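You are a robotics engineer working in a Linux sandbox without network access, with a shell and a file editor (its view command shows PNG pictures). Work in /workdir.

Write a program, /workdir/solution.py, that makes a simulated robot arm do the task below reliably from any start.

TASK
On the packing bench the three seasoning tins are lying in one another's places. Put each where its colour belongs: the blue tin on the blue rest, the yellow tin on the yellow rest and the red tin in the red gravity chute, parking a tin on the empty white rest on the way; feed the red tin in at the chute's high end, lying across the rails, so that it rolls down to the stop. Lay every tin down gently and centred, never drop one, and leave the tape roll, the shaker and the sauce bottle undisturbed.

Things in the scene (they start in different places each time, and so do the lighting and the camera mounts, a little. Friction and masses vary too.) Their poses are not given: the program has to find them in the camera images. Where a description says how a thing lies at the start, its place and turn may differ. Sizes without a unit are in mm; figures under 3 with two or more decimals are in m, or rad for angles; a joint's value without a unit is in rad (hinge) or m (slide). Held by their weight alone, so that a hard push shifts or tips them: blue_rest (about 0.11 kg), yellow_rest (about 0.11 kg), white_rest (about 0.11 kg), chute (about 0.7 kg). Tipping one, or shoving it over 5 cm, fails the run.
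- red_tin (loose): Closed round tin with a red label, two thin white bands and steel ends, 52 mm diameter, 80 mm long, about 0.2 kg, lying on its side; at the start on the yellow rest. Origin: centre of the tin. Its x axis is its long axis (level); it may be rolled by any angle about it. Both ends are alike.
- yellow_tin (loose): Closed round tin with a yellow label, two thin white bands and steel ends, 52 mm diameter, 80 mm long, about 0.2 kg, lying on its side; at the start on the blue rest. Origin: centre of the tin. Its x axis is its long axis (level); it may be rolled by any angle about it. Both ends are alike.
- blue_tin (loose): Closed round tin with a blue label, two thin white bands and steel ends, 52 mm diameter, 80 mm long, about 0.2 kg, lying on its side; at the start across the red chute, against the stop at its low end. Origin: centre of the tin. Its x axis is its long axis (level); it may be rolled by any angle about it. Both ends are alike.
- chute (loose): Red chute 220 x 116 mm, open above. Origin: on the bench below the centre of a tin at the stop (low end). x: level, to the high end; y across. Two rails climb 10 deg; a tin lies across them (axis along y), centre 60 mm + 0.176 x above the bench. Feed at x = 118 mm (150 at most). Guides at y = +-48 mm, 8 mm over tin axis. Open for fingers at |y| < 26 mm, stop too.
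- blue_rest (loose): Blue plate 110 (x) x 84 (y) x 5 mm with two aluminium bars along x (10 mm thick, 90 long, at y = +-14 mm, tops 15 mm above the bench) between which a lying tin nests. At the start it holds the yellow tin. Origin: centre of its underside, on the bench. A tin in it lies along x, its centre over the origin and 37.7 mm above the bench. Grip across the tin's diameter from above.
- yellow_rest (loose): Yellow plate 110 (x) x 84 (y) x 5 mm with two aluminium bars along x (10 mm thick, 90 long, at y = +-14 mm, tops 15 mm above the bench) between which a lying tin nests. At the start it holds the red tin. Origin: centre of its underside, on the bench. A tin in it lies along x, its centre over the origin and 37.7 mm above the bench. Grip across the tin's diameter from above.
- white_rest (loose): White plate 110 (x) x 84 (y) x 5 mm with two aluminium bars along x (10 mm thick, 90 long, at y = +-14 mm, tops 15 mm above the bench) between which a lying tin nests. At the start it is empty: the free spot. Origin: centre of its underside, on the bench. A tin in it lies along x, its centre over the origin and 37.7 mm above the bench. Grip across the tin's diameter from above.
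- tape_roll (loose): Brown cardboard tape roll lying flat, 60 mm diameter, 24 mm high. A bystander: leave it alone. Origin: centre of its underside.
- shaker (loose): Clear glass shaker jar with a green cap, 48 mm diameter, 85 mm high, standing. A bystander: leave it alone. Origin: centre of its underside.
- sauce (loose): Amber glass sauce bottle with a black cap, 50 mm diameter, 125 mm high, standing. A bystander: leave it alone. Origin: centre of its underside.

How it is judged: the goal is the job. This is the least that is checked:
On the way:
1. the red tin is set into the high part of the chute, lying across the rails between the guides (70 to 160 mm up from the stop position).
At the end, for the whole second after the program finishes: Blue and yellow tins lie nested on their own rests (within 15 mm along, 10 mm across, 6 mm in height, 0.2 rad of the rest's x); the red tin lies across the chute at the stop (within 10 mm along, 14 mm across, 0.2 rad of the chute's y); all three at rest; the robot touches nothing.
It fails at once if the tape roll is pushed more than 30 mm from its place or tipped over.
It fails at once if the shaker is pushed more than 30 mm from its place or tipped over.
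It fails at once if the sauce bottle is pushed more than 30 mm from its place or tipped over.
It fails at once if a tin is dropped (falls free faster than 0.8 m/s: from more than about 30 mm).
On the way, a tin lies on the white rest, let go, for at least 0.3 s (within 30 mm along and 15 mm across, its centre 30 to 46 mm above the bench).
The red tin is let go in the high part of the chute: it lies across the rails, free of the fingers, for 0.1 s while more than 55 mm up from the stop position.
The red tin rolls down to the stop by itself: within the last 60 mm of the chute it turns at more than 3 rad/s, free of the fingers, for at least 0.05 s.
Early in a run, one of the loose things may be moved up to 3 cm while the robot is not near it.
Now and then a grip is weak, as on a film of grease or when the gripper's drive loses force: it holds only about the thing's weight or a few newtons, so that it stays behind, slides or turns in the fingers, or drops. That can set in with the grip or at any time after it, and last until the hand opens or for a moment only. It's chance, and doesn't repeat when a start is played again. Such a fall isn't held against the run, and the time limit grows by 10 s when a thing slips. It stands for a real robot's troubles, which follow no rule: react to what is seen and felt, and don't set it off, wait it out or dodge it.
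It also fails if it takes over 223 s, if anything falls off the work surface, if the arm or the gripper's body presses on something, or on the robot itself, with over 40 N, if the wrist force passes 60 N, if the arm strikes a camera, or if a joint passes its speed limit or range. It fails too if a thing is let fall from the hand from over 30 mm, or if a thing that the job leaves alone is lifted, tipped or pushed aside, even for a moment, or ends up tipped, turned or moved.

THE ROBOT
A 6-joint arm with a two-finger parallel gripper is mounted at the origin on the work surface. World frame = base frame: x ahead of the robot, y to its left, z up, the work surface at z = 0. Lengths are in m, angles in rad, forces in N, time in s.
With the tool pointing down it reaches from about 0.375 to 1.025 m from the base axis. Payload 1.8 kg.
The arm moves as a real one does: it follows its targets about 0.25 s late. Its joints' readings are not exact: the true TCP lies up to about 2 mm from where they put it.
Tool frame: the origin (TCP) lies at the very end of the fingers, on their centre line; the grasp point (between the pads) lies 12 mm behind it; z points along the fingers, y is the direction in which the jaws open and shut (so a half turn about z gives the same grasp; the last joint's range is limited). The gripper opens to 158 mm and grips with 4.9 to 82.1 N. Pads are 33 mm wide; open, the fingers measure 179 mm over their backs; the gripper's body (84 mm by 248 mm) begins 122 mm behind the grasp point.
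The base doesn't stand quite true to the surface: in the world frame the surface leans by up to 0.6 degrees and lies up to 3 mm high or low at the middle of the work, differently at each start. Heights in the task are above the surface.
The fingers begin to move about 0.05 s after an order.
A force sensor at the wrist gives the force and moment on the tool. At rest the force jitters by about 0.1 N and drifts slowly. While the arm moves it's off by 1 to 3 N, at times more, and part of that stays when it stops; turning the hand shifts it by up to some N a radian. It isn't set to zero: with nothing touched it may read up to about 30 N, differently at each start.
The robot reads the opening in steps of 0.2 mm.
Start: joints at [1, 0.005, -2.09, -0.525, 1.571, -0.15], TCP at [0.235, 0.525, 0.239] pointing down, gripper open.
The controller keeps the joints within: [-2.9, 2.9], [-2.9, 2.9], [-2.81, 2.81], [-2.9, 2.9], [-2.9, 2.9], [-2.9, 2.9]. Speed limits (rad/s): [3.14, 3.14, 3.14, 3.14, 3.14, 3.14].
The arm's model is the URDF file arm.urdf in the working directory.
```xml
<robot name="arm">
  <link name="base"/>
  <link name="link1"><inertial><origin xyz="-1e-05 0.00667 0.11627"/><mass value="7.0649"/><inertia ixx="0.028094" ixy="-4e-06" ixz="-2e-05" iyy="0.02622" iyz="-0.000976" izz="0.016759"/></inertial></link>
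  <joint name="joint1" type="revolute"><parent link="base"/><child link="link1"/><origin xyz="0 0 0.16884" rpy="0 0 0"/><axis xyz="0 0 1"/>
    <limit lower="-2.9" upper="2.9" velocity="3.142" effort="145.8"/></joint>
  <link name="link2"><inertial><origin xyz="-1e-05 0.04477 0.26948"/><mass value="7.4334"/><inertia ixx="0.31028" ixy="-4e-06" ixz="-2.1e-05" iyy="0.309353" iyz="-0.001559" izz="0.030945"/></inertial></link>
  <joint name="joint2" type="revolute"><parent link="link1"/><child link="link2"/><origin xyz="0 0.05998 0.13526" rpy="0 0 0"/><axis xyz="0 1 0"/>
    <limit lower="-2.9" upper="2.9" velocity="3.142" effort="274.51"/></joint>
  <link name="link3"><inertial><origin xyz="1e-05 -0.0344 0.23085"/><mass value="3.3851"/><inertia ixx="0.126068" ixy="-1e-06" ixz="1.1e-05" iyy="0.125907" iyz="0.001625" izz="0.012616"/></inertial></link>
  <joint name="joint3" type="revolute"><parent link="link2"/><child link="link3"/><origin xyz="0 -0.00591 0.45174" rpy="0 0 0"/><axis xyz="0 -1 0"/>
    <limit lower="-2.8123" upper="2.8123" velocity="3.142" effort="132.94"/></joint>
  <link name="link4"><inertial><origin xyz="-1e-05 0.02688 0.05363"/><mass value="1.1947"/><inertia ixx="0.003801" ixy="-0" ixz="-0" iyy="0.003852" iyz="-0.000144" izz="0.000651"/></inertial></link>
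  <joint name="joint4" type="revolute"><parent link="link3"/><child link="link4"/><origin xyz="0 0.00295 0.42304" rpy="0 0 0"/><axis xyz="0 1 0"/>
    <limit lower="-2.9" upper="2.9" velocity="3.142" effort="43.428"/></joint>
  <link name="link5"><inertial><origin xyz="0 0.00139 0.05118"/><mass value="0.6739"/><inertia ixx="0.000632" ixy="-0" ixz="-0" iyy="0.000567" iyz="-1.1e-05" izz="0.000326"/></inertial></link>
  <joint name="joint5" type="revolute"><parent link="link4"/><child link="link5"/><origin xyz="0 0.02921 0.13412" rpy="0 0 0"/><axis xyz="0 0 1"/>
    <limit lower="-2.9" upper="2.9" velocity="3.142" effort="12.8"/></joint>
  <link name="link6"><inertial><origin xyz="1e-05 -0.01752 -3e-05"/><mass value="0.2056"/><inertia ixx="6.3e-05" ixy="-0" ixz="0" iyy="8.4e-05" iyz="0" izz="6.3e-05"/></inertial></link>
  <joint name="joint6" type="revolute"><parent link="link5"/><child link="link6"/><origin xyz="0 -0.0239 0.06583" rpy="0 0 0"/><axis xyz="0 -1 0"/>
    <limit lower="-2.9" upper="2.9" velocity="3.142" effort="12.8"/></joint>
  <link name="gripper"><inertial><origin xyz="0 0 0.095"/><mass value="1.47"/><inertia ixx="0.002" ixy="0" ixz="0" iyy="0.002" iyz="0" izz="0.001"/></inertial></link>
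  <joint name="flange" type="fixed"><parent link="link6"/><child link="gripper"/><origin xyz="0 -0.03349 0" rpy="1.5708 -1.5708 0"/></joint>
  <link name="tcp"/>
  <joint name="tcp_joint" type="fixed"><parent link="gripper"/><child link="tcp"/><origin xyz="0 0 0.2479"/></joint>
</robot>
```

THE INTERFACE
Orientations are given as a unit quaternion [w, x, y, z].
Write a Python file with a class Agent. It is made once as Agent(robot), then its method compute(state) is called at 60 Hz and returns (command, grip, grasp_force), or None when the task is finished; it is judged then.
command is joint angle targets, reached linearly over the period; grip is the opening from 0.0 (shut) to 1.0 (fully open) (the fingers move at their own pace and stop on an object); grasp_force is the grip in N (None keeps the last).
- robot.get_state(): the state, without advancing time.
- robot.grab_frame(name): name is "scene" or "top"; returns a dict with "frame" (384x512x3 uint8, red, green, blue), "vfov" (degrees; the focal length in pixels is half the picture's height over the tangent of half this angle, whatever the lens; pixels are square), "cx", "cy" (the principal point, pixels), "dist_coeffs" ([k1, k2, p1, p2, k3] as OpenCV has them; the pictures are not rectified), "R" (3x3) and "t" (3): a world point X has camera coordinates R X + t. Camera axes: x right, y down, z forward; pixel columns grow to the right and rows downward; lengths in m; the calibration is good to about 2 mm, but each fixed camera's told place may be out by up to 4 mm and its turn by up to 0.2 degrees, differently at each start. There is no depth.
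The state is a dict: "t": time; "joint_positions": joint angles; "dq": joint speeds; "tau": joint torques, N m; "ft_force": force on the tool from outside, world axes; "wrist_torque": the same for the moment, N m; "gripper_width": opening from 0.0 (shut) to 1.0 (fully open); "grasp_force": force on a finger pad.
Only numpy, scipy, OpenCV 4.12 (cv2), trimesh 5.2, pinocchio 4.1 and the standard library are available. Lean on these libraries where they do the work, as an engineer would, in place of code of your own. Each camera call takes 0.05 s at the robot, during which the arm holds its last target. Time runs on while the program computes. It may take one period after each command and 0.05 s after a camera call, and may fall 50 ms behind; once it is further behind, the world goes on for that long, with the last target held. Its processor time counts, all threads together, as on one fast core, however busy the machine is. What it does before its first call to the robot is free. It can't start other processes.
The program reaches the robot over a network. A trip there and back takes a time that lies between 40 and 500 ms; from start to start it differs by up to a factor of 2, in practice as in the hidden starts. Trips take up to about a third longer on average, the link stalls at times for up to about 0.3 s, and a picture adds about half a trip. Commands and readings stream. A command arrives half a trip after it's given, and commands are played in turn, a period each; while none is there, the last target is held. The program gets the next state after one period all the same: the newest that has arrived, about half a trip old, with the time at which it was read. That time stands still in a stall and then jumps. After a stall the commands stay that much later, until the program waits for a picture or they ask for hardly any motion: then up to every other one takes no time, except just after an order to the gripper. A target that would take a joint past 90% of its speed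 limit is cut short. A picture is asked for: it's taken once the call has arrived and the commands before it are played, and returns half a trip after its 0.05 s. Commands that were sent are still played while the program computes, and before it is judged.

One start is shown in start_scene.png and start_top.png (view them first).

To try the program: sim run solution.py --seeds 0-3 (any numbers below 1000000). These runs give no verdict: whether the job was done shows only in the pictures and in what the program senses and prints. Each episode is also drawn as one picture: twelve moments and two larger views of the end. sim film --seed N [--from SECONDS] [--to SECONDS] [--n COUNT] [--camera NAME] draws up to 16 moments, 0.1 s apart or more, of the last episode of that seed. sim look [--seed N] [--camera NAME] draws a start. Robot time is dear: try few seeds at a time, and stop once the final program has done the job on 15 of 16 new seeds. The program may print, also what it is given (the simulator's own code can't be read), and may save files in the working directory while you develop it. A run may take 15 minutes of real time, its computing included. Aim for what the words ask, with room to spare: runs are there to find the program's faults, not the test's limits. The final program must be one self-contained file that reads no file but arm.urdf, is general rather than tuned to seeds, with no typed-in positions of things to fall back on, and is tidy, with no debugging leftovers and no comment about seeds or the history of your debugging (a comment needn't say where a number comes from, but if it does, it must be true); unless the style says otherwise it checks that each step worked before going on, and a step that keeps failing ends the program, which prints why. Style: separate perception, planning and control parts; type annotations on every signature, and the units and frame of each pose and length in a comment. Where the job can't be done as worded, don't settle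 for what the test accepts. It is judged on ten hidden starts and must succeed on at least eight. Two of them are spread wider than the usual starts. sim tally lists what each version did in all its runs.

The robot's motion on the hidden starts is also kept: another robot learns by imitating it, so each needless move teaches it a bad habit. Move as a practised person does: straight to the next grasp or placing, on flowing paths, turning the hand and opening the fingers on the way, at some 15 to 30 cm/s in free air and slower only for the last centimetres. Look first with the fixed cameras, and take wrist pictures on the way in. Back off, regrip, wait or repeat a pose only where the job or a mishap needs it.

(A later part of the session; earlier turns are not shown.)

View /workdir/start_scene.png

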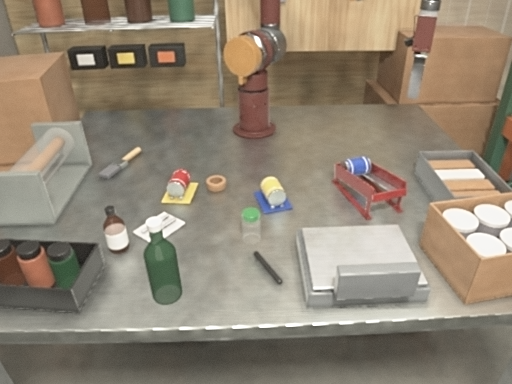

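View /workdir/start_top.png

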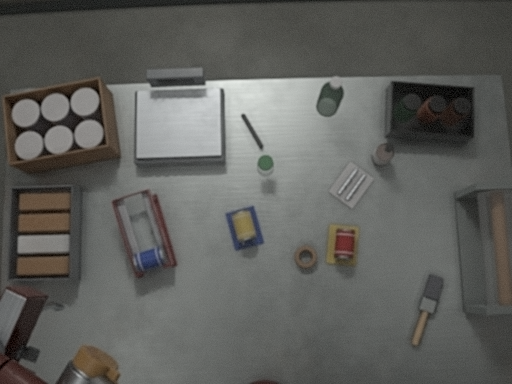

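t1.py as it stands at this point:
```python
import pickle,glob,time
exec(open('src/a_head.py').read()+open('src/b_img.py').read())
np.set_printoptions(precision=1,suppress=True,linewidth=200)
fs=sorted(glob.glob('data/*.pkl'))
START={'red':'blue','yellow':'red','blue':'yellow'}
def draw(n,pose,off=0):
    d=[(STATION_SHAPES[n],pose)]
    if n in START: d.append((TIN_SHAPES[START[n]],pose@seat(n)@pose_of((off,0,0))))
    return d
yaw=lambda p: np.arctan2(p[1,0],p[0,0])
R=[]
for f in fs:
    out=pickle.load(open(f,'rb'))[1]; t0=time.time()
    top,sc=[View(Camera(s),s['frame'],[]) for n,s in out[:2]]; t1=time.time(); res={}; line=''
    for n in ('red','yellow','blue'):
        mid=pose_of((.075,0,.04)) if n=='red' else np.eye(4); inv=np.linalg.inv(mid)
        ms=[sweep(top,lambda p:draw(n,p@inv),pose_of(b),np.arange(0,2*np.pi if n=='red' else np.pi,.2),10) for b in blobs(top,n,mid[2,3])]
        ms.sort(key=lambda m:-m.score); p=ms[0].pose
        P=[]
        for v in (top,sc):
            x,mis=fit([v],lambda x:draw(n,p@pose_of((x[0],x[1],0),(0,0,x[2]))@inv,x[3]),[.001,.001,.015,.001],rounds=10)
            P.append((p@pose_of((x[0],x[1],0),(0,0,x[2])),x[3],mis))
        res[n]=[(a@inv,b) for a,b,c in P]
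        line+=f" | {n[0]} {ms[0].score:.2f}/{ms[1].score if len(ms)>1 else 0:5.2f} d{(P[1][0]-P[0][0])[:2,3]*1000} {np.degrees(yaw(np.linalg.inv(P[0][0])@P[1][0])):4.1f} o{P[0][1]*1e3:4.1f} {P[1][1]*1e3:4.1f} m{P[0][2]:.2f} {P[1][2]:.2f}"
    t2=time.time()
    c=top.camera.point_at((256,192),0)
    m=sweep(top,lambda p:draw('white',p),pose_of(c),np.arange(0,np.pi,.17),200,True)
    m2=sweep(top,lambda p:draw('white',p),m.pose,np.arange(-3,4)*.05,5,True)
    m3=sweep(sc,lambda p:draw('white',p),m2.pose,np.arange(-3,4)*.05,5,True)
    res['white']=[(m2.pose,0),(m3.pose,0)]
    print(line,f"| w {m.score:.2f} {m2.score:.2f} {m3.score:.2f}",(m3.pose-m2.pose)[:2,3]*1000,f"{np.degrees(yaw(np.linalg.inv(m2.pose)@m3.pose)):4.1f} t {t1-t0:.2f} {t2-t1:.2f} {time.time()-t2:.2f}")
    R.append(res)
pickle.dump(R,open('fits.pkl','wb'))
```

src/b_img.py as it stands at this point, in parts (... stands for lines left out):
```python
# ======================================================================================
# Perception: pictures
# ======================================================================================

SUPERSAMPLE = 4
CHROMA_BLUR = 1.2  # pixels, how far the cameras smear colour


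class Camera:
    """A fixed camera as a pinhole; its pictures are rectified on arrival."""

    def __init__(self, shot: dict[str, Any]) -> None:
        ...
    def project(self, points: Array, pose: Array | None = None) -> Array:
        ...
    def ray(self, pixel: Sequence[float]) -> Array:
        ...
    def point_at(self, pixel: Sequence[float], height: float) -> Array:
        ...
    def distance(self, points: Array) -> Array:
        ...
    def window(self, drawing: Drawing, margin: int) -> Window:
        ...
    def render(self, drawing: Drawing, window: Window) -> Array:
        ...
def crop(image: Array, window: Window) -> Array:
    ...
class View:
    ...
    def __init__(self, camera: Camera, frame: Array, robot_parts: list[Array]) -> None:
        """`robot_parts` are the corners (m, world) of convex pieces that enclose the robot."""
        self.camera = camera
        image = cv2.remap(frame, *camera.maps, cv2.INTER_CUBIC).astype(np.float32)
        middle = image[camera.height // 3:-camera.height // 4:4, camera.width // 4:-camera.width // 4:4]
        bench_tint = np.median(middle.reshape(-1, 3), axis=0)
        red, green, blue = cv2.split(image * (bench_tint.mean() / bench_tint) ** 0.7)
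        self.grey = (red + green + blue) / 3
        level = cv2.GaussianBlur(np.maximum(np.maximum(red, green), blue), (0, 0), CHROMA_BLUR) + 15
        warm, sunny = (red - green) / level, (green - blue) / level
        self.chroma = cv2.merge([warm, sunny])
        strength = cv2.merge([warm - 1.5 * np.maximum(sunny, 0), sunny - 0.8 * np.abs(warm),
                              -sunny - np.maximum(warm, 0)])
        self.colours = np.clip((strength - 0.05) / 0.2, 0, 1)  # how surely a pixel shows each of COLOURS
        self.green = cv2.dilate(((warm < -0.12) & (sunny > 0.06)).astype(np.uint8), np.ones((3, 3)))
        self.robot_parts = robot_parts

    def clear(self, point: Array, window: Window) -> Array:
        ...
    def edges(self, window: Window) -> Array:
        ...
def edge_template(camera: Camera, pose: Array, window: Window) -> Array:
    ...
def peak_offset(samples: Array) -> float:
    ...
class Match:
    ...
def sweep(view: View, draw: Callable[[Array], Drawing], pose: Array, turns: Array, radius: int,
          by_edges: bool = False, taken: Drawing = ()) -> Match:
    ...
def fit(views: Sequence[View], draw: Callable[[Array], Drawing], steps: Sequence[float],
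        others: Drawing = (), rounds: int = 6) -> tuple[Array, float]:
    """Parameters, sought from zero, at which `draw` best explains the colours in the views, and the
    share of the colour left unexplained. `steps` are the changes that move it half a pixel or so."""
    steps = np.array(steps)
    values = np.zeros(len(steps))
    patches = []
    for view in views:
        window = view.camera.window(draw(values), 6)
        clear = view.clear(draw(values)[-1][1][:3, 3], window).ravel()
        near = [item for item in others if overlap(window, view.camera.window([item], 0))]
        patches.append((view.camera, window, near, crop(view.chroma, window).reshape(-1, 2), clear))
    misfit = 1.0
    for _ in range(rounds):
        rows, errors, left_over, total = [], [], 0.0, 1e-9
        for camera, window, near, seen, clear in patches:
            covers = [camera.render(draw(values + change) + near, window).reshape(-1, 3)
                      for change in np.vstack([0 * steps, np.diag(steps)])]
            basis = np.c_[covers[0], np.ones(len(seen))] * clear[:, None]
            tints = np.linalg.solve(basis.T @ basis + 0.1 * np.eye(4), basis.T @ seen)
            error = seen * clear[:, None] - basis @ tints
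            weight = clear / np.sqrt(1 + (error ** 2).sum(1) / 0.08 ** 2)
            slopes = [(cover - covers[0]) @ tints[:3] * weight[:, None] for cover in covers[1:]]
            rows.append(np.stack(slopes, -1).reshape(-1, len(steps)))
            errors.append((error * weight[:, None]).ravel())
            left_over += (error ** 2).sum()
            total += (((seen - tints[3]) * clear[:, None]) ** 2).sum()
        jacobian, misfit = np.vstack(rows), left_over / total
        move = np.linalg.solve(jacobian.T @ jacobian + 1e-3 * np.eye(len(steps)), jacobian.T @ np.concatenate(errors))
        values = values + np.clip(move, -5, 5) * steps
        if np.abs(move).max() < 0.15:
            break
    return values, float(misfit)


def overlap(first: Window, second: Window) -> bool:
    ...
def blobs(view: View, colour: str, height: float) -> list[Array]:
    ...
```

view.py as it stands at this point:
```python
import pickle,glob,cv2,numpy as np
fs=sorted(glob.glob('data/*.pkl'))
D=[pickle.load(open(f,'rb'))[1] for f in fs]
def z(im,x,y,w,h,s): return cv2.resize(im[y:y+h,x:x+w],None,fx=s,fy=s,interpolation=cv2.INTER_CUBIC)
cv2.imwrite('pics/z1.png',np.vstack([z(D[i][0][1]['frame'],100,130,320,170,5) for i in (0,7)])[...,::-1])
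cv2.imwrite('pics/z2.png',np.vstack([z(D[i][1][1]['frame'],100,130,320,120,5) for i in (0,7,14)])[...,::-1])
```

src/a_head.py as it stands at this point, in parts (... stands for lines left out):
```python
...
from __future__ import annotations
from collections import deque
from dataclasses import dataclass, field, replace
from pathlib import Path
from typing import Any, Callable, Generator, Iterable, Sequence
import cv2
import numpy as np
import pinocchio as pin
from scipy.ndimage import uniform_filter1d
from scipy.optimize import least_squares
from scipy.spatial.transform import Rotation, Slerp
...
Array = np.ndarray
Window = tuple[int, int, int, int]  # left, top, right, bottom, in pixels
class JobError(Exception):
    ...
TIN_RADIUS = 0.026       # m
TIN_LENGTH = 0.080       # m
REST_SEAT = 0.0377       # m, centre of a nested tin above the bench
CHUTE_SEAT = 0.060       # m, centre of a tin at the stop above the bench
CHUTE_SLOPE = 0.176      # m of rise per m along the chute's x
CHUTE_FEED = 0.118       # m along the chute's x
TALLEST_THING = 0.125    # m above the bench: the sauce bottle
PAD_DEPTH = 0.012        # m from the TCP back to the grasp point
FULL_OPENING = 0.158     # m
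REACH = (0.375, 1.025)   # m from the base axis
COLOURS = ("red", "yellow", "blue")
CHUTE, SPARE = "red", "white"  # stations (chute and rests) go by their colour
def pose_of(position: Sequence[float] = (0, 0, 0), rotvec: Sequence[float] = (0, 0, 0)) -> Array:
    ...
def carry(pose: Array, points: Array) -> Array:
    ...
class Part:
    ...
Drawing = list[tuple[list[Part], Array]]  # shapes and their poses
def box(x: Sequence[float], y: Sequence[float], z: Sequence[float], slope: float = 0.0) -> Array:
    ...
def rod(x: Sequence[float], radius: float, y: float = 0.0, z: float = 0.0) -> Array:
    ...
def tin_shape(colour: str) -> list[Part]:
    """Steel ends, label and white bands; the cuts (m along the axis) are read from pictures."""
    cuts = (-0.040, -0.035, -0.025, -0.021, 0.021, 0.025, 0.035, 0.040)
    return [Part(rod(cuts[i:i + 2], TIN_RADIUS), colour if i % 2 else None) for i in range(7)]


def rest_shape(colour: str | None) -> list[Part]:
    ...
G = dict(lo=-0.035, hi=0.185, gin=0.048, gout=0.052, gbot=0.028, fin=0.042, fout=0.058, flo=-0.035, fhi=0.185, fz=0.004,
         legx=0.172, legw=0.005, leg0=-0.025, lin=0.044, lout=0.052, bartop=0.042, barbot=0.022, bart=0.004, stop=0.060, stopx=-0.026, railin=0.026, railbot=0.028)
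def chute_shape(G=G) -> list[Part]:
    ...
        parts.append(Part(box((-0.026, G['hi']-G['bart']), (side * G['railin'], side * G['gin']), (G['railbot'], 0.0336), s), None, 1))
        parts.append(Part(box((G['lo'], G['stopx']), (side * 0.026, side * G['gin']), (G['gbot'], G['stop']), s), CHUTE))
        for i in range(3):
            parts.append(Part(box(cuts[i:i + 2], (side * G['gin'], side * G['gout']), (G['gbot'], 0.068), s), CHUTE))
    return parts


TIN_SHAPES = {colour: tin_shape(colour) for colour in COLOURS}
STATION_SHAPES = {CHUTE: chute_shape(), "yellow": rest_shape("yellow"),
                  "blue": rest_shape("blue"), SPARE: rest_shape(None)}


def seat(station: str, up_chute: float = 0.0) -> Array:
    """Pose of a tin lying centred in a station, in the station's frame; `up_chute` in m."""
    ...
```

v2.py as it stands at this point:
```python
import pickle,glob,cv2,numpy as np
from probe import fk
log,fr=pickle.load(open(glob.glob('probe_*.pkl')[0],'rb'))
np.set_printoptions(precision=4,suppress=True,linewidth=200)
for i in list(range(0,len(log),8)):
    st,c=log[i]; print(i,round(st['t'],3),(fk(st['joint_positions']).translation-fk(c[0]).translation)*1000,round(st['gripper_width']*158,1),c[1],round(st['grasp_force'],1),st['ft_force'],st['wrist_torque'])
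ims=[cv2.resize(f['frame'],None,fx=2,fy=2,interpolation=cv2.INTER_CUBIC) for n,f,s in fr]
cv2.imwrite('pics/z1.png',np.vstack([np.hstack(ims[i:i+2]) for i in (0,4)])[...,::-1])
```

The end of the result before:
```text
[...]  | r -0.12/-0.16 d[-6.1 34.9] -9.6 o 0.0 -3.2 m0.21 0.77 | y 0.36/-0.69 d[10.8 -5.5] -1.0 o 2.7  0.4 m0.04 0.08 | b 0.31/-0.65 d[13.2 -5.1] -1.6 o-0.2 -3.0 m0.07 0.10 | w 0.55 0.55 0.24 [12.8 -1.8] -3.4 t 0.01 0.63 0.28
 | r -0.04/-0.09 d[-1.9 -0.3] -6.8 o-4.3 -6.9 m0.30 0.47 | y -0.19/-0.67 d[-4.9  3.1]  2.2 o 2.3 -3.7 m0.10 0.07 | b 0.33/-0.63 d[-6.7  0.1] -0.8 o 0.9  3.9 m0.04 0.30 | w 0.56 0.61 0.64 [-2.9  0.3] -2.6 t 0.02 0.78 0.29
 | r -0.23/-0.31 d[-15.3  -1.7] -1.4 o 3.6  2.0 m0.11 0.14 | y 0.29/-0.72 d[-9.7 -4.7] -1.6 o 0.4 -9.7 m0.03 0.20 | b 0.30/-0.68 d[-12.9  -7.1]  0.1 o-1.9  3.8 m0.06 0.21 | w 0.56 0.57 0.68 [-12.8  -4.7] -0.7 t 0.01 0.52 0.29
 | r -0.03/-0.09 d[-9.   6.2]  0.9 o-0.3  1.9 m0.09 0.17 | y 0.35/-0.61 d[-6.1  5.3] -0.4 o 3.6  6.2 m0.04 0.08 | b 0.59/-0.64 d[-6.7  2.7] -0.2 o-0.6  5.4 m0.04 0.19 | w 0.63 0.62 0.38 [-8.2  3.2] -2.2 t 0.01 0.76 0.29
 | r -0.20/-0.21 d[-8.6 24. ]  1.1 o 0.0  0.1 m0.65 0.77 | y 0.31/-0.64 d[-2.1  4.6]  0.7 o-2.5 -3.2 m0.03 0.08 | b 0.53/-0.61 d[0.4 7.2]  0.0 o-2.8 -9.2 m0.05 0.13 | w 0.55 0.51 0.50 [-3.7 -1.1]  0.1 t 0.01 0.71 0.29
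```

```bash
cd /workdir; python - <<'E'
s=open('src/b_img.py').read()
s=s.replace("np.clip((strength - 0.05) / 0.2, 0, 1)","np.clip((strength - 0.02) / 0.16, 0, 1)")
open('src/b_img.py','w').write(s)
s=open('t1.py').read()
s=s.replace("ms=[sweep(top,lambda p:draw(n,p@inv),pose_of(b),np.arange(0,2*np.pi if n=='red' else np.pi,.2),10) for b in blobs(top,n,mid[2,3])]","S=pose_of(seat(n)[:3,3]); Si=np.linalg.inv(S); ms=[sweep(top,lambda p:draw(n,p@Si),pose_of(b),np.arange(0,2*np.pi if n=='red' else np.pi,.15),6) for b in blobs(top,START[n],S[2,3])]")
s=s.replace("p=ms[0].pose\n","p=ms[0].pose@Si@mid\n")
open('t1.py','w').write(s)
E
export OMP_NUM_THREADS=1; python t1.py | cut -c1-200
cat > t2.py <<'E'
import pickle,glob,time
exec(open('src/a_head.py').read()+open('src/b_img.py').read())
fs=sorted(glob.glob('data/*.pkl')); R=pickle.load(open('fits.pkl','rb'))
items=[]
for f,r in zip(fs,R):
    out=pickle.load(open(f,'rb'))[1]
    for (n,s),(p,o) in zip(out[:2],r['red']):
        v=View(Camera(s),s['frame'],[]); items.append([v,p,o])
def dr(sh,p,o): return [(sh,p),(TIN_SHAPES['blue'],p@seat('red')@pose_of((o,0,0)))]
def cost(G):
    sh=chute_shape(G); c=0
    for v,p,o,w in items:
        cov=v.camera.render(dr(sh,p,o),w).reshape(-1,3); seen=crop(v.chroma,w).reshape(-1,2)
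        B=np.c_[cov,np.ones(len(cov))]; t=np.linalg.solve(B.T@B+.1*np.eye(4),B.T@seen); c+=np.log(((seen-B@t)**2).sum()/((seen-t[3])**2).sum())
    return c/len(items)
for it in range(7):
    sh=chute_shape(G)
    for k in items:
        v,p,o=k[:3]; x,_=fit([v],lambda x:dr(sh,p@pose_of((x[0],x[1],0),(0,0,x[2])),o+x[3]),[.001,.001,.01,.001]); k[1]=p@pose_of((x[0],x[1],0),(0,0,x[2])); k[2]=o+x[3]
        k[3:]=[v.camera.window(dr(sh,k[1],k[2]),6)]
    c=cost(G)
    for key in G:
        for d in (1,-1):
            d*=.002 if it<4 else .001
            moved=False
            while (c2:=cost({**G,key:G[key]+d}))<c-1e-3: G[key]+=d; c=c2; moved=True
            if moved: break
    print(np.exp(c),{k:round(v*1000) for k,v in G.items()},flush=True)
sh=chute_shape(G); rows=[]
for v,p,o,w in items[:4]+items[14:16]+items[28:30]:
    w=(w[0],w[1],w[0]+110,w[1]+120); cov=v.camera.render(dr(sh,p,o),w); seen=crop(v.chroma,w)
    rows.append(np.vstack([cov[...,0]*200,np.clip(seen[...,0]*400,0,255),crop(v.grey,w)]))
cv2.imwrite('pics/z1.png',cv2.resize(np.hstack(rows),None,fx=2.3,fy=2.3,interpolation=cv2.INTER_CUBIC).clip(0,255).astype(np.uint8))
E
python t2.py
```

View /workdir/pics/z1.png

```text
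 | r 0.56/-0.52 d[ 2.9 -8.7] -1.9 o-0.5 -1.4 m0.11 0.09 | y 0.80/-0.12 d[ 9.7 -6.2] -0.0 o 0.9 -0.0 m0.03 0.14 | b 0.82/-0.58 d[ 4.9 -8.3]  2.2 o 0.8  1.0 m0.03 0.07 | w 0.52 0.58 0.71 [ 8.7 -9.6]  0.
 | r 0.75/-0.47 d[-29.9   4.8] -0.2 o 0.7 -0.9 m0.09 0.14 | y 0.83/-0.19 d[-21.1  -3.2]  2.0 o 0.6  4.0 m0.03 0.23 | b 0.80/-0.70 d[-16.6  -1.4]  0.5 o-1.7 -5.7 m0.05 0.10 | w 0.54 0.56 0.68 [-15.7  -
 | r 0.80/-0.54 d[-14.4   4.1]  0.5 o 1.4  0.9 m0.08 0.16 | y 0.76/-0.02 d[0.8 4.8]  0.8 o-4.3 -5.1 m0.04 0.07 | b 0.78/-0.52 d[-0.9  2.6]  0.2 o-1.2  0.4 m0.08 0.18 | w 0.65 0.74 0.76 [-4.2  1.3] -0.
 | r 0.75/-0.43 d[3.9 0.5] -0.6 o 2.9  3.6 m0.11 0.16 | y 0.73/-0.09 d[4.5 3.2] -0.4 o 0.2 -0.7 m0.04 0.28 | b 0.69/-0.56 d[2.6 5.3] -0.6 o-4.3 -5.8 m0.09 0.32 | w 0.54 0.56 0.71 [6.7 1.3]  0.4 t 0.01
 | r 0.85/-0.47 d[-17.2   5.1]  0.5 o 0.6 -1.3 m0.12 0.10 | y 0.73/-0.00 d[-5.7 -3.5]  1.0 o 1.1 -1.1 m0.03 0.12 | b 0.71/-0.55 d[-11.9   1.7] -0.0 o-4.0 -3.0 m0.14 0.07 | w 0.56 0.58 0.42 [-6.8  2.6]
 | r 0.63/-0.36 d[-10.5  -0.5]  0.2 o 3.1  4.6 m0.12 0.21 | y 0.76/-0.09 d[ 0.7 -3.3]  1.7 o-3.8 -5.0 m0.05 0.20 | b 0.82/-0.54 d[ 3.9 -2.2]  1.9 o 0.2  3.5 m0.05 0.37 | w 0.78 0.77 0.66 [ 3.5 -4.3] -
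 | r 0.68/-0.69 d[-9.   3.8] -0.8 o 3.8  4.3 m0.09 0.10 | y 0.68/-0.22 d[-1.7  1.7] -0.3 o 0.9 -1.3 m0.03 0.06 | b 0.69/-0.41 d[-0.1  0.3]  0.1 o 2.0  4.1 m0.04 0.15 | w 0.56 0.58 0.48 [0.2 0.1]  1.9 
 | r 0.72/-0.57 d[-13.8  -0.7] -0.9 o 1.6  2.8 m0.10 0.12 | y 0.56/-0.13 d[-6.6 -0.3]  2.0 o-3.5 -3.3 m0.04 0.31 | b 0.60/-0.68 d[-6.1  0.8] -0.0 o 3.3  0.6 m0.04 0.08 | w 0.75 0.75 0.71 [-6.7 -0.2] -
 | r 0.81/-0.68 d[ 1.3 -1.4] -1.2 o 1.8  2.4 m0.11 0.11 | y 0.75/-0.13 d[1.6 1.7]  2.7 o 2.2 -0.7 m0.03 0.09 | b 0.74/-0.63 d[2.4 2.8]  1.1 o 1.6  1.7 m0.05 0.32 | w 0.68 0.70 0.59 [4.9 2.5]  0.3 t 0.
 | r 0.78/-0.51 d[-13.4   5.1]  0.4 o 4.9  5.7 m0.09 0.16 | y 0.77/ 0.00 d[-4.2  2.6]  1.0 o 0.7  0.8 m0.03 0.16 | b 0.79/-0.70 d[0.6 3.7]  0.3 o 0.4 -2.0 m0.04 0.06 | w 0.58 0.59 0.66 [-7.2  3.3] -0.
 | r 0.61/-0.62 d[-10.1   4.3] -0.5 o 4.6  3.9 m0.09 0.19 | y 0.78/-0.02 d[2.8 1.8]  2.0 o 1.3  3.5 m0.03 0.06 | b 0.79/-0.61 d[1.5 3.9] -0.9 o-0.3 -2.7 m0.04 0.06 | w 0.61 0.64 0.73 [-0.7  2.7] -0.2 
 | r 0.91/-0.60 d[ 0.3 -1.9]  0.6 o 1.9  3.0 m0.08 0.12 | y 0.82/-0.22 d[ 4.  -1.6] -0.6 o-2.2  0.2 m0.04 0.07 | b 0.78/-0.66 d[ 2.  -2.4]  0.2 o-1.3 -0.9 m0.09 0.30 | w 0.65 0.66 0.68 [6.2 1.1]  0.3 
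 | r 0.85/-0.61 d[ 2.7 -4.3] -0.4 o-0.7  1.0 m0.08 0.14 | y 0.69/-0.08 d[ 6.2 -0.8]  0.6 o 4.0  0.4 m0.04 0.06 | b 0.78/-0.58 d[ 3.8 -2.5] -0.1 o-3.1 -0.1 m0.04 0.10 | w 0.56 0.62 0.36 [0.7 7. ]  5.6 
 | r 0.40/-0.59 d[-12.6  -0.7] -0.2 o 1.4  2.7 m0.11 0.14 | y 0.64/-0.08 d[-2.5  1.6]  0.2 o-3.5 -4.3 m0.03 0.06 | b 0.50/-0.65 d[-4.4 -1.6]  0.3 o-4.8 -1.8 m0.05 0.10 | w 0.62 0.62 0.33 [ 5.3 -6.3]  
 | r 0.79/-0.47 d[-2.6 -3.9] -0.3 o-0.6  0.3 m0.08 0.11 | y 0.68/-0.03 d[ 2.  -2.2] -1.9 o 2.6  5.7 m0.03 0.16 | b 0.68/-0.57 d[ 3.3 -0.7]  0.8 o 0.3 -2.7 m0.05 0.09 | w 0.55 0.58 0.73 [ 3.3 -0.9] -0.
 | r 0.87/-0.79 d[-1.9 -1.6]  0.2 o 2.9  3.8 m0.07 0.13 | y 0.68/ 0.01 d[ 5.9 -1.2]  0.5 o-1.0 -3.3 m0.04 0.08 | b 0.47/-0.73 d[10.6 -1.4]  0.6 o 0.3  6.3 m0.05 0.12 | w 0.69 0.67 0.62 [10.8 -3.7]  0.
 | r 0.85/-0.73 d[-14.   -0.2] -0.6 o 1.4  1.9 m0.07 0.21 | y 0.26/-0.14 d[-3.3 -4.9]  1.2 o 0.5  0.1 m0.06 0.14 | b 0.50/-0.79 d[-4.8 -3.8]  0.7 o-3.4 -7.4 m0.04 0.10 | w 0.63 0.63 0.62 [-8.  -1.7] -
 | r 0.88/-0.70 d[-2.6  6.5] -0.6 o 0.6  2.0 m0.08 0.16 | y 0.70/-0.11 d[3.2 9.8] -0.8 o-0.6 -4.2 m0.03 0.10 | b 0.81/-0.60 d[3.4 9. ]  0.2 o 0.0 -4.9 m0.04 0.11 | w 0.64 0.69 0.70 [0.8 9. ] -0.0 t 0.
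 | r 0.84/-0.57 d[-2.9  4.7] -1.1 o 2.8  0.2 m0.07 0.14 | y 0.78/-0.03 d[-2.6 -0.6] -1.1 o-3.0  2.1 m0.04 0.10 | b 0.76/-0.63 d[2.2 2. ]  0.1 o 2.0  2.4 m0.05 0.10 | w 0.47 0.53 0.37 [3.3 2.2]  1.9 t 
 | r 0.62/-0.58 d[-1.5 -5.1] -0.6 o-2.1 -2.3 m0.07 0.15 | y 0.69/-0.22 d[11.  -5.4] -1.0 o 2.7 -0.1 m0.04 0.08 | b 0.68/-0.65 d[13. -5.] -1.5 o-0.2 -2.6 m0.07 0.10 | w 0.55 0.55 0.24 [12.8 -1.8] -3.4 
 | r 0.85/-0.59 d[-2.5 -0.7] -1.0 o-0.6  1.0 m0.10 0.12 | y 0.35/-0.07 d[-3.9  3.1]  0.6 o-1.2 -2.7 m0.07 0.06 | b 0.68/-0.65 d[-6.3  0.6] -1.2 o 0.9  3.7 m0.04 0.31 | w 0.56 0.61 0.64 [-2.9  0.3] -2.
 | r 0.48/-0.66 d[-15.9  -3.1]  0.2 o 3.7  5.8 m0.11 0.14 | y 0.63/-0.22 d[-10.7  -4.9] -1.8 o 0.5 -8.9 m0.03 0.20 | b 0.67/-0.58 d[-12.7  -7.1] -0.1 o-1.9  3.8 m0.06 0.21 | w 0.56 0.57 0.68 [-12.8  -
 | r 0.76/-0.59 d[-10.5   6.4]  0.2 o 1.5  2.5 m0.09 0.16 | y 0.70/-0.04 d[-5.9  5.3] -0.1 o 3.5  6.4 m0.04 0.08 | b 0.79/-0.60 d[-7.   2.8]  0.1 o-0.5  6.9 m0.04 0.19 | w 0.63 0.62 0.38 [-8.2  3.2] -
 | r 0.66/-0.56 d[-2.9  4.4] -0.7 o 4.1  4.3 m0.11 0.18 | y 0.65/-0.11 d[-1.9  4.2]  0.3 o-2.6 -2.5 m0.03 0.08 | b 0.74/-0.71 d[0.4 7.2]  0.1 o-2.8 -9.2 m0.05 0.13 | w 0.55 0.51 0.50 [-3.7 -1.1]  0.1 
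0.09431922062529774 {'lo': -35, 'hi': 183, 'gin': 48, 'gout': 50, 'gbot': 32, 'fin': 40, 'fout': 60, 'flo': -35, 'fhi': 179, 'fz': 2, 'legx': 170, 'legw': 1, 'leg0': -25, 'lin': 46, 'lout': 52, 'bartop': 46, 'barbot': 22, 'bart': 0, 'stop': 60, 'stopx': -4, 'railin': 26, 'railbot': 28}
0.0880303634844117 {'lo': -35, 'hi': 183, 'gin': 48, 'gout': 50, 'gbot': 32, 'fin': 40, 'fout': 60, 'flo': -35, 'fhi': 179, 'fz': 2, 'legx': 170, 'legw': 1, 'leg0': -25, 'lin': 46, 'lout': 52, 'bartop': 50, 'barbot': 22, 'bart': 0, 'stop': 60, 'stopx': -4, 'railin': 26, 'railbot': 28}
0.08754386182103112 {'lo': -35, 'hi': 183, 'gin': 48, 'gout': 50, 'gbot': 32, 'fin': 40, 'fout': 60, 'flo': -35, 'fhi': 179, 'fz': 2, 'legx': 170, 'legw': 1, 'leg0': -25, 'lin': 46, 'lout': 52, 'bartop': 50, 'barbot': 22, 'bart': 0, 'stop': 60, 'stopx': -4, 'railin': 26, 'railbot': 28}
0.08761540438200592 {'lo': -33, 'hi': 183, 'gin': 48, 'gout': 50, 'gbot': 30, 'fin': 40, 'fout': 60, 'flo': -35, 'fhi': 179, 'fz': 2, 'legx': 170, 'legw': 1, 'leg0': -25, 'lin': 46, 'lout': 52, 'bartop': 50, 'barbot': 22, 'bart': 0, 'stop': 60, 'stopx': -4, 'railin': 26, 'railbot': 28}
0.0868497335846275 {'lo': -34, 'hi': 182, 'gin': 49, 'gout': 50, 'gbot': 30, 'fin': 40, 'fout': 60, 'flo': -35, 'fhi': 179, 'fz': 2, 'legx': 170, 'legw': 1, 'leg0': -25, 'lin': 46, 'lout': 52, 'bartop': 50, 'barbot': 22, 'bart': 0, 'stop': 60, 'stopx': -4, 'railin': 26, 'railbot': 28}
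0.08692349766328514 {'lo': -34, 'hi': 182, 'gin': 49, 'gout': 50, 'gbot': 30, 'fin': 40, 'fout': 60, 'flo': -35, 'fhi': 179, 'fz': 2, 'legx': 170, 'legw': 1, 'leg0': -25, 'lin': 46, 'lout': 52, 'bartop': 50, 'barbot': 22, 'bart': 0, 'stop': 60, 'stopx': -4, 'railin': 26, 'railbot': 28}
0.0868436097214795 {'lo': -34, 'hi': 182, 'gin': 49, 'gout': 50, 'gbot': 30, 'fin': 40, 'fout': 60, 'flo': -35, 'fhi': 179, 'fz': 2, 'legx': 170, 'legw': 1, 'leg0': -25, 'lin': 46, 'lout': 52, 'bartop': 51, 'barbot': 22, 'bart': 0, 'stop': 60, 'stopx': -4, 'railin': 26, 'railbot': 28}
```

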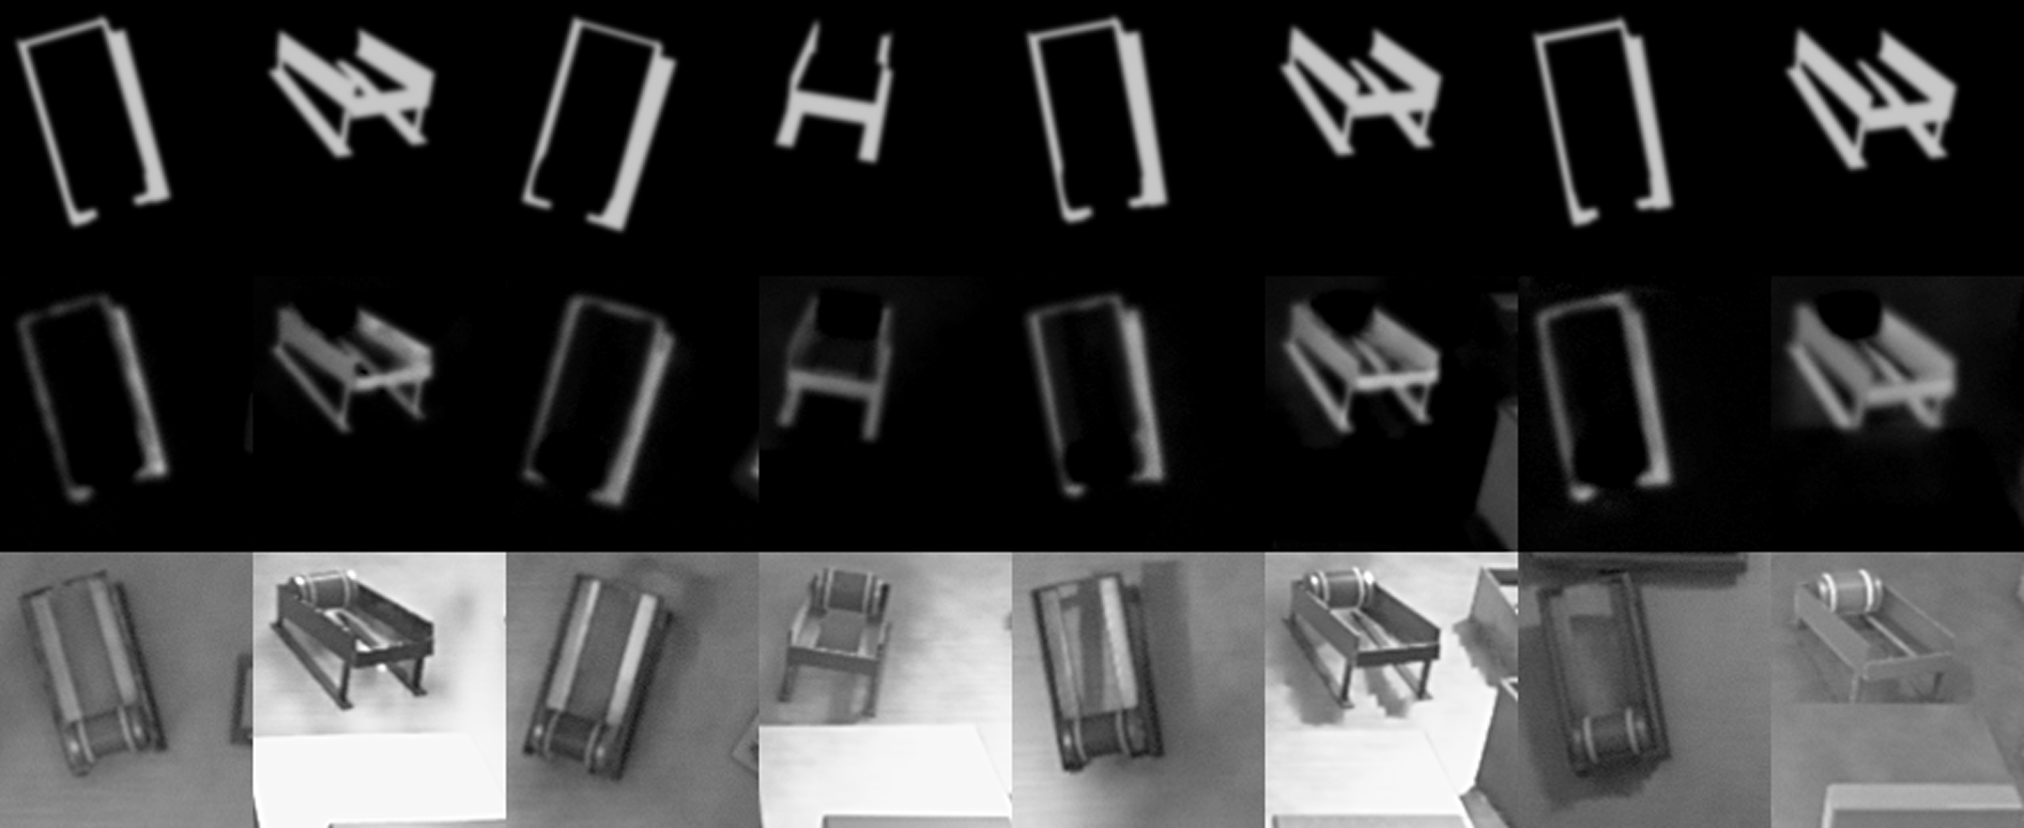

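```bash
cd /workdir; export OMP_NUM_THREADS=1; python - <<'E'
s=open('t2.py').read()
s=s.replace("def cost(G):\n","G['blur']=.016; G['lab']=.035; G['band']=.023; G['bw']=.002\ndef cost(G):\n    global CHROMA_BLUR; CHROMA_BLUR=G['blur']*100\n    cuts=(-.04,-G['lab'],-G['band']-G['bw'],-G['band']+G['bw'],G['band']-G['bw'],G['band']+G['bw'],G['lab'],.04); TIN_SHAPES['blue']=[Part(rod(cuts[i:i + 2], TIN_RADIUS), 'blue' if i % 2 else None) for i in range(7)]\n")
s=s.replace("for it in range(7):","CHROMA_BLUR=1.6\nfor it in range(7):").replace("it<4","it<1").replace("print(np.exp(c),","cost(G); print(np.mean([k[2] for k in items[::2]]),np.mean([k[2] for k in items[1::2]]),np.exp(c),")
open('t2.py','w').write(s)
E
sed -i 's/^CHROMA_BLUR = 1.2/CHROMA_BLUR = 1.6/' src/b_img.py; python t2.py
```

```text
0.0012854534358051133 0.0013805574161449895 0.06134514320632592 {'lo': -35, 'hi': 183, 'gin': 48, 'gout': 50, 'gbot': 34, 'fin': 42, 'fout': 58, 'flo': -35, 'fhi': 181, 'fz': 4, 'legx': 168, 'legw': 1, 'leg0': -25, 'lin': 46, 'lout': 52, 'bartop': 46, 'barbot': 22, 'bart': 0, 'stop': 60, 'stopx': -12, 'railin': 26, 'railbot': 28, 'blur': 22, 'lab': 33, 'band': 23, 'bw': 2}
0.0007399475290228869 0.0005744383707574183 0.05653468055341794 {'lo': -35, 'hi': 182, 'gin': 49, 'gout': 50, 'gbot': 34, 'fin': 42, 'fout': 58, 'flo': -34, 'fhi': 179, 'fz': 4, 'legx': 168, 'legw': 1, 'leg0': -25, 'lin': 46, 'lout': 52, 'bartop': 47, 'barbot': 23, 'bart': 0, 'stop': 60, 'stopx': -12, 'railin': 26, 'railbot': 28, 'blur': 23, 'lab': 33, 'band': 23, 'bw': 3}
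0.0005404897314087421 0.0004345517716695735 0.054452155613479214 {'lo': -34, 'hi': 182, 'gin': 49, 'gout': 50, 'gbot': 34, 'fin': 42, 'fout': 58, 'flo': -34, 'fhi': 179, 'fz': 4, 'legx': 168, 'legw': 0, 'leg0': -25, 'lin': 46, 'lout': 52, 'bartop': 48, 'barbot': 23, 'bart': 0, 'stop': 60, 'stopx': -12, 'railin': 30, 'railbot': 26, 'blur': 23, 'lab': 34, 'band': 24, 'bw': 3}
0.0004472807197351923 0.0002886646942440426 0.05412454428869406 {'lo': -34, 'hi': 182, 'gin': 49, 'gout': 50, 'gbot': 34, 'fin': 42, 'fout': 58, 'flo': -34, 'fhi': 179, 'fz': 4, 'legx': 168, 'legw': 0, 'leg0': -25, 'lin': 46, 'lout': 52, 'bartop': 49, 'barbot': 24, 'bart': 0, 'stop': 60, 'stopx': -12, 'railin': 31, 'railbot': 26, 'blur': 23, 'lab': 34, 'band': 24, 'bw': 3}
0.0004049645036551806 0.0002126545605864265 0.05386484729147581 {'lo': -34, 'hi': 182, 'gin': 49, 'gout': 50, 'gbot': 34, 'fin': 42, 'fout': 58, 'flo': -34, 'fhi': 178, 'fz': 4, 'legx': 168, 'legw': 0, 'leg0': -25, 'lin': 46, 'lout': 52, 'bartop': 49, 'barbot': 24, 'bart': 0, 'stop': 60, 'stopx': -12, 'railin': 31, 'railbot': 26, 'blur': 23, 'lab': 34, 'band': 24, 'bw': 3}
0.0003929546665053405 0.00018263002622268494 0.05375233863909061 {'lo': -34, 'hi': 182, 'gin': 49, 'gout': 50, 'gbot': 35, 'fin': 42, 'fout': 58, 'flo': -34, 'fhi': 178, 'fz': 4, 'legx': 168, 'legw': 0, 'leg0': -25, 'lin': 46, 'lout': 52, 'bartop': 49, 'barbot': 24, 'bart': 0, 'stop': 60, 'stopx': -12, 'railin': 31, 'railbot': 26, 'blur': 23, 'lab': 34, 'band': 24, 'bw': 3}
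0.0004291202977830066 0.000147267910990462 0.05363371398200152 {'lo': -34, 'hi': 182, 'gin': 49, 'gout': 50, 'gbot': 35, 'fin': 42, 'fout': 58, 'flo': -34, 'fhi': 178, 'fz': 4, 'legx': 168, 'legw': 0, 'leg0': -25, 'lin': 46, 'lout': 52, 'bartop': 49, 'barbot': 25, 'bart': 0, 'stop': 60, 'stopx': -12, 'railin': 31, 'railbot': 25, 'blur': 23, 'lab': 34, 'band': 24, 'bw': 3}
```

```bash
cd /workdir; python - <<'E'
import re
s=open('src/a_head.py').read()
a=s.index("G = dict("); b=s.index("TIN_SHAPES =")
s=s[:a]+'''def chute_shape() -> list[Part]:
    """Feet, legs, rails, stops, guides and end bar; sizes (m) the task leaves open are fitted to pictures."""
    cuts = np.linspace(-0.034, 0.182, 4)
    parts = [Part(box((0.181, 0.182), (-0.050, 0.050), (0.025, 0.049), CHUTE_SLOPE), CHUTE)]
    for side in (-1, 1):
        parts.append(Part(box((-0.034, 0.178), (side * 0.042, side * 0.058), (0, 0.004)), CHUTE, 0))
        parts += [Part(box((x - 0.001, x + 0.001), (side * 0.046, side * 0.052), (0, 0.035 + CHUTE_SLOPE * x)),
                       CHUTE, 0) for x in (-0.025, 0.168)]
        parts.append(Part(box((-0.026, 0.181), (side * 0.030, side * 0.049), (0.025, 0.034), CHUTE_SLOPE), None, 1))
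        parts.append(Part(box((-0.034, -0.020), (side * 0.026, side * 0.049), (0.035, 0.060), CHUTE_SLOPE), CHUTE))
        parts += [Part(box(cuts[i:i + 2], (side * 0.049, side * 0.050), (0.035, 0.068), CHUTE_SLOPE), CHUTE)
                  for i in range(3)]
    return parts


def finger_shape(opening: float) -> list[Part]:
    """The ends of both fingers, in the tool frame, at an opening in m."""
    return [Part(box((-0.0165, 0.0165), (side * opening / 2, side * (opening / 2 + 0.010)), (-0.045, 0)), None)
            for side in (-1, 1)]


'''+s[b:]
s=s.replace("cuts = (-0.040, -0.035, -0.025, -0.021, 0.021, 0.025, 0.035, 0.040)","cuts = (-0.040, -0.034, -0.026, -0.021, 0.021, 0.026, 0.034, 0.040)")
open('src/a_head.py','w').write(s)
s=open('src/b_img.py').read()
s=s.replace("CHROMA_BLUR = 1.6","CHROMA_BLUR = 2.2").replace("window(draw(values), 6)","window(draw(values), 7)")
open('src/b_img.py','w').write(s)
E
export OMP_NUM_THREADS=1; python t1.py | cut -c1-225
cat > t3.py <<'E'
import pickle,glob,numpy as np
log,fr=pickle.load(open(glob.glob('probe_*.pkl')[0],'rb'))
from scipy.optimize import least_squares
from scipy.signal import lsim
L=log[:209]; t=np.array([s['t'] for s,c in L]); q=np.array([s['joint_positions'] for s,c in L]); u=np.array([c[0] for s,c in L]); tu=np.arange(len(u))/60
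for j in range(6):
    def r(x):
        T=np.arange(0,4,1/120); U=np.interp(T,tu,u[:,j]-u[0,j]); y=lsim(([1],np.polymul([x[0],1],[x[1],1])),U,T)[1]
        return np.interp(t-x[2],T,y)-(q[:,j]-u[0,j])
    o=least_squares(r,[.15,.05,.3],bounds=(0.001,1)); print(j,o.x,np.abs(o.fun).max(),np.ptp(u[:,j]))
E
python t3.py
```

```text
 | r 0.66/-0.52 d[ 8.5 -9.3] -1.6 o-1.5 -2.6 m0.04 0.06 | y 0.78/-0.11 d[ 7.6 -6.5]  0.3 o 0.1  1.2 m0.01 0.11 | b 0.75/-0.64 d[ 4.6 -7.9]  1.3 o 1.0 -1.1 m0.02 0.04 | w 0.52 0.58 0.71 [ 8.7 -9.6]  0.0 t 0.03 0.74 0.34
 | r 0.78/-0.41 d[-25.6   3.2] -0.7 o-0.1 -2.5 m0.03 0.11 | y 0.76/-0.18 d[-21.5  -2.3]  2.0 o 0.6  1.8 m0.01 0.23 | b 0.76/-0.70 d[-17.2  -1.5] -0.6 o-2.7 -6.5 m0.03 0.09 | w 0.54 0.56 0.68 [-15.7  -3.6]  1.8 t 0.03 0.74 0.3
 | r 0.83/-0.57 d[-10.9   3.2]  0.6 o 0.0 -0.9 m0.03 0.10 | y 0.74/-0.02 d[-0.   5.9]  0.5 o-3.6 -6.2 m0.01 0.04 | b 0.75/-0.55 d[-2.   3.3] -0.8 o-0.1 -1.3 m0.07 0.15 | w 0.65 0.74 0.76 [-4.2  1.3] -0.4 t 0.02 0.74 0.33
 | r 0.80/-0.31 d[ 6.5 -0. ]  0.4 o 1.0  3.1 m0.05 0.10 | y 0.71/-0.08 d[3.5 3.5]  0.3 o-0.2  0.7 m0.01 0.25 | b 0.69/-0.56 d[2.3 5.6] -0.5 o-4.1 -5.9 m0.07 0.30 | w 0.54 0.56 0.71 [6.7 1.3]  0.4 t 0.02 0.77 0.34
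 | r 0.88/-0.44 d[-12.    4.9] -0.2 o-0.2 -3.1 m0.06 0.06 | y 0.72/-0.00 d[-6.3 -4. ]  0.7 o 0.6 -1.3 m0.01 0.09 | b 0.68/-0.54 d[-14.    2.5]  0.9 o-3.7 -5.1 m0.13 0.05 | w 0.56 0.58 0.42 [-6.8  2.6]  1.7 t 0.02 0.78 0.33
 | r 0.70/-0.32 d[-6.6 -0.5]  0.4 o 1.6  1.7 m0.06 0.18 | y 0.72/-0.08 d[ 1.1 -2.1] -0.1 o-3.7 -5.7 m0.03 0.16 | b 0.78/-0.54 d[ 3.7 -1.4]  0.8 o 0.8  5.9 m0.04 0.36 | w 0.78 0.77 0.66 [ 3.5 -4.3] -0.8 t 0.02 0.79 0.33
 | r 0.74/-0.64 d[-5.2  3.7] -0.9 o 2.4  2.1 m0.03 0.06 | y 0.66/-0.22 d[-1.5  1.4] -0.3 o 1.0 -0.9 m0.01 0.04 | b 0.64/-0.42 d[-0.8  0.5] -0.4 o 2.7  3.7 m0.02 0.15 | w 0.56 0.58 0.48 [-0.   0.2]  1.8 t 0.03 0.86 0.32
 | r 0.75/-0.53 d[-8.6 -0.6] -0.8 o 0.5  0.1 m0.04 0.08 | y 0.55/-0.12 d[-6.5  1. ]  1.8 o-3.7 -5.0 m0.02 0.30 | b 0.58/-0.73 d[-7.   0.2] -0.0 o 2.4  1.5 m0.03 0.06 | w 0.75 0.75 0.71 [-6.7 -0.2] -0.5 t 0.02 0.73 0.34
 | r 0.83/-0.63 d[ 4.3 -0.3] -0.9 o 1.3  0.1 m0.04 0.08 | y 0.72/-0.11 d[0.1 2. ]  4.8 o 2.4 -3.3 m0.01 0.08 | b 0.69/-0.65 d[2.7 2.7]  1.3 o 2.1  2.7 m0.03 0.31 | w 0.68 0.70 0.59 [4.9 2.5]  0.3 t 0.02 0.72 0.33
 | r 0.81/-0.40 d[-9.6  4.7]  0.4 o 3.0  3.8 m0.04 0.08 | y 0.72/ 0.01 d[-6.   3.3]  1.5 o 1.4 -1.0 m0.01 0.12 | b 0.79/-0.73 d[-0.2  3.5] -0.4 o 0.0  0.7 m0.02 0.02 | w 0.58 0.59 0.66 [-7.2  3.3] -0.2 t 0.02 0.73 0.32
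 | r 0.69/-0.53 d[-7.   3.2] -0.9 o 2.6  2.6 m0.03 0.16 | y 0.75/-0.02 d[1.  2.7]  1.5 o 1.3  0.9 m0.01 0.03 | b 0.74/-0.63 d[0.7 3.6] -1.0 o-0.9 -2.2 m0.03 0.04 | w 0.61 0.64 0.73 [-0.7  2.7] -0.2 t 0.02 0.71 0.32
 | r 0.92/-0.57 d[ 5.4 -2.6]  0.4 o 0.7  0.4 m0.02 0.07 | y 0.78/-0.22 d[ 2.6 -1.6] -0.4 o-2.1  0.4 m0.01 0.04 | b 0.73/-0.69 d[ 2.1 -1.7] -1.9 o-0.9 -1.9 m0.07 0.28 | w 0.65 0.66 0.68 [6.2 1.1]  0.3 t 0.02 0.66 0.31
 | r 0.87/-0.54 d[ 5.9 -4.7] -0.5 o-1.7 -1.7 m0.03 0.06 | y 0.67/-0.06 d[ 4.1 -1.2]  2.1 o 2.7  3.2 m0.01 0.03 | b 0.74/-0.61 d[ 2.7 -2.2]  0.9 o-2.4 -0.7 m0.03 0.09 | w 0.56 0.62 0.37 [0.7 7.2]  6.3 t 0.02 0.74 0.32
 | r 0.51/-0.59 d[-8.5 -0.9] -0.1 o 0.2 -0.3 m0.05 0.09 | y 0.63/-0.07 d[-2.1  1.7] -0.5 o-4.7 -5.3 m0.01 0.04 | b 0.46/-0.65 d[-5.7 -0.6] -0.0 o-5.1 -5.3 m0.03 0.06 | w 0.62 0.62 0.33 [ 5.3 -6.3]  4.5 t 0.02 0.66 0.32
 | r 0.81/-0.47 d[ 0.6 -3.8] -0.1 o-3.0 -1.5 m0.03 0.07 | y 0.66/-0.03 d[ 0.9 -0.6] -0.4 o 3.2  2.9 m0.01 0.12 | b 0.66/-0.57 d[ 2.3 -0.7]  1.9 o-0.2 -1.6 m0.03 0.06 | w 0.55 0.58 0.73 [ 3.3 -0.9] -0.5 t 0.02 0.74 0.32
 | r 0.88/-0.78 d[ 1.7 -2.8]  0.6 o 1.4  2.6 m0.03 0.06 | y 0.63/ 0.00 d[ 4.3 -1.8] -0.0 o-1.5 -1.1 m0.01 0.03 | b 0.43/-0.75 d[10.3 -0.8]  0.9 o 1.4  6.3 m0.03 0.08 | w 0.69 0.67 0.62 [10.8 -3.7]  0.9 t 0.02 0.77 0.33
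 | r 0.88/-0.70 d[-10.5  -1.4] -0.5 o 0.3  0.6 m0.03 0.14 | y 0.26/-0.14 d[-3.5 -5.2]  1.4 o 0.4  0.2 m0.03 0.10 | b 0.46/-0.79 d[-5.7 -4. ]  1.4 o-3.9 -5.8 m0.03 0.07 | w 0.63 0.63 0.63 [-8.  -1.7] -1.8 t 0.02 0.76 0.32
 | r 0.89/-0.64 d[0.8 7. ] -0.4 o-0.7 -0.3 m0.03 0.10 | y 0.67/-0.12 d[1.  9.5]  0.2 o-1.4 -1.6 m0.01 0.06 | b 0.75/-0.62 d[3.5 8.9]  0.4 o-0.2 -4.4 m0.03 0.07 | w 0.64 0.69 0.70 [0.8 9. ] -0.0 t 0.02 0.65 0.33
 | r 0.86/-0.52 d[0.6 3.3] -0.8 o 1.4  0.0 m0.03 0.09 | y 0.74/-0.01 d[-4.9 -1. ]  0.1 o-4.2  4.9 m0.01 0.09 | b 0.71/-0.66 d[1.7 2.2]  0.3 o 1.6  3.5 m0.03 0.08 | w 0.47 0.53 0.37 [2.  1.8]  1.2 t 0.02 0.76 0.33
 | r 0.70/-0.52 d[ 3.4 -5. ] -0.4 o-4.5 -4.4 m0.03 0.10 | y 0.66/-0.22 d[ 8.9 -5.8] -1.2 o 2.0  2.3 m0.01 0.04 | b 0.67/-0.68 d[11.8 -5.1] -1.0 o-0.6 -0.7 m0.04 0.06 | w 0.55 0.55 0.24 [12.8 -1.8] -3.4 t 0.02 0.69 0.34
 | r 0.86/-0.47 d[2.1 0.3] -0.7 o-2.0 -1.0 m0.03 0.05 | y 0.33/-0.05 d[-6.6  4.1]  2.2 o-1.3 -6.3 m0.05 0.05 | b 0.66/-0.64 d[-8.6 -1.1] -1.2 o 0.8  6.7 m0.02 0.30 | w 0.56 0.61 0.64 [-2.9  0.3] -2.6 t 0.02 0.76 0.32
 | r 0.57/-0.60 d[-11.1  -4.9]  0.7 o 2.4  3.6 m0.06 0.07 | y 0.63/-0.23 d[-10.7  -4.6] -1.2 o-0.4 -8.9 m0.01 0.16 | b 0.66/-0.59 d[-13.3  -6.5] -1.1 o-1.3  3.1 m0.04 0.21 | w 0.56 0.57 0.68 [-12.9  -4.7] -0.6 t 0.02 0.69 0.3
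 | r 0.79/-0.50 d[-6.9  5.2]  0.6 o 0.2  1.7 m0.03 0.08 | y 0.65/-0.05 d[-7.4  6.1]  0.5 o 4.1  5.1 m0.01 0.04 | b 0.76/-0.61 d[-7.2  3.8]  0.1 o-0.3  4.9 m0.02 0.15 | w 0.63 0.62 0.40 [-8.1  3.6] -2.1 t 0.02 0.80 0.33
 | r 0.73/-0.44 d[-0.5  4.5] -0.3 o 2.4  2.9 m0.04 0.11 | y 0.61/-0.08 d[-3.3  5.5]  0.3 o-2.5 -4.9 m0.01 0.05 | b 0.74/-0.72 d[0.6 7.2] -0.1 o-3.3 -8.7 m0.02 0.12 | w 0.55 0.51 0.50 [-3.7 -1.1]  0.1 t 0.02 0.81 0.33
0 [0.1199436 0.001     0.3785517] 0.002609790338470146 0.7986750145256325
1 [0.12329867 0.001      0.40753267] 0.004824628691938525 0.14834704668690352
2 [0.08212604 0.0817179  0.35829966] 0.0070028724595722 0.11439358310439074
3 [0.1223684  0.001      0.39093771] 0.010729593428079111 0.10049230077866722
4 [0.15 0.05 0.3 ] 0.0008100724029634558 1.4925286395683912e-06
5 [0.12560538 0.05024396 0.32308564] 0.0016551803645022396 0.7986750145278263
```

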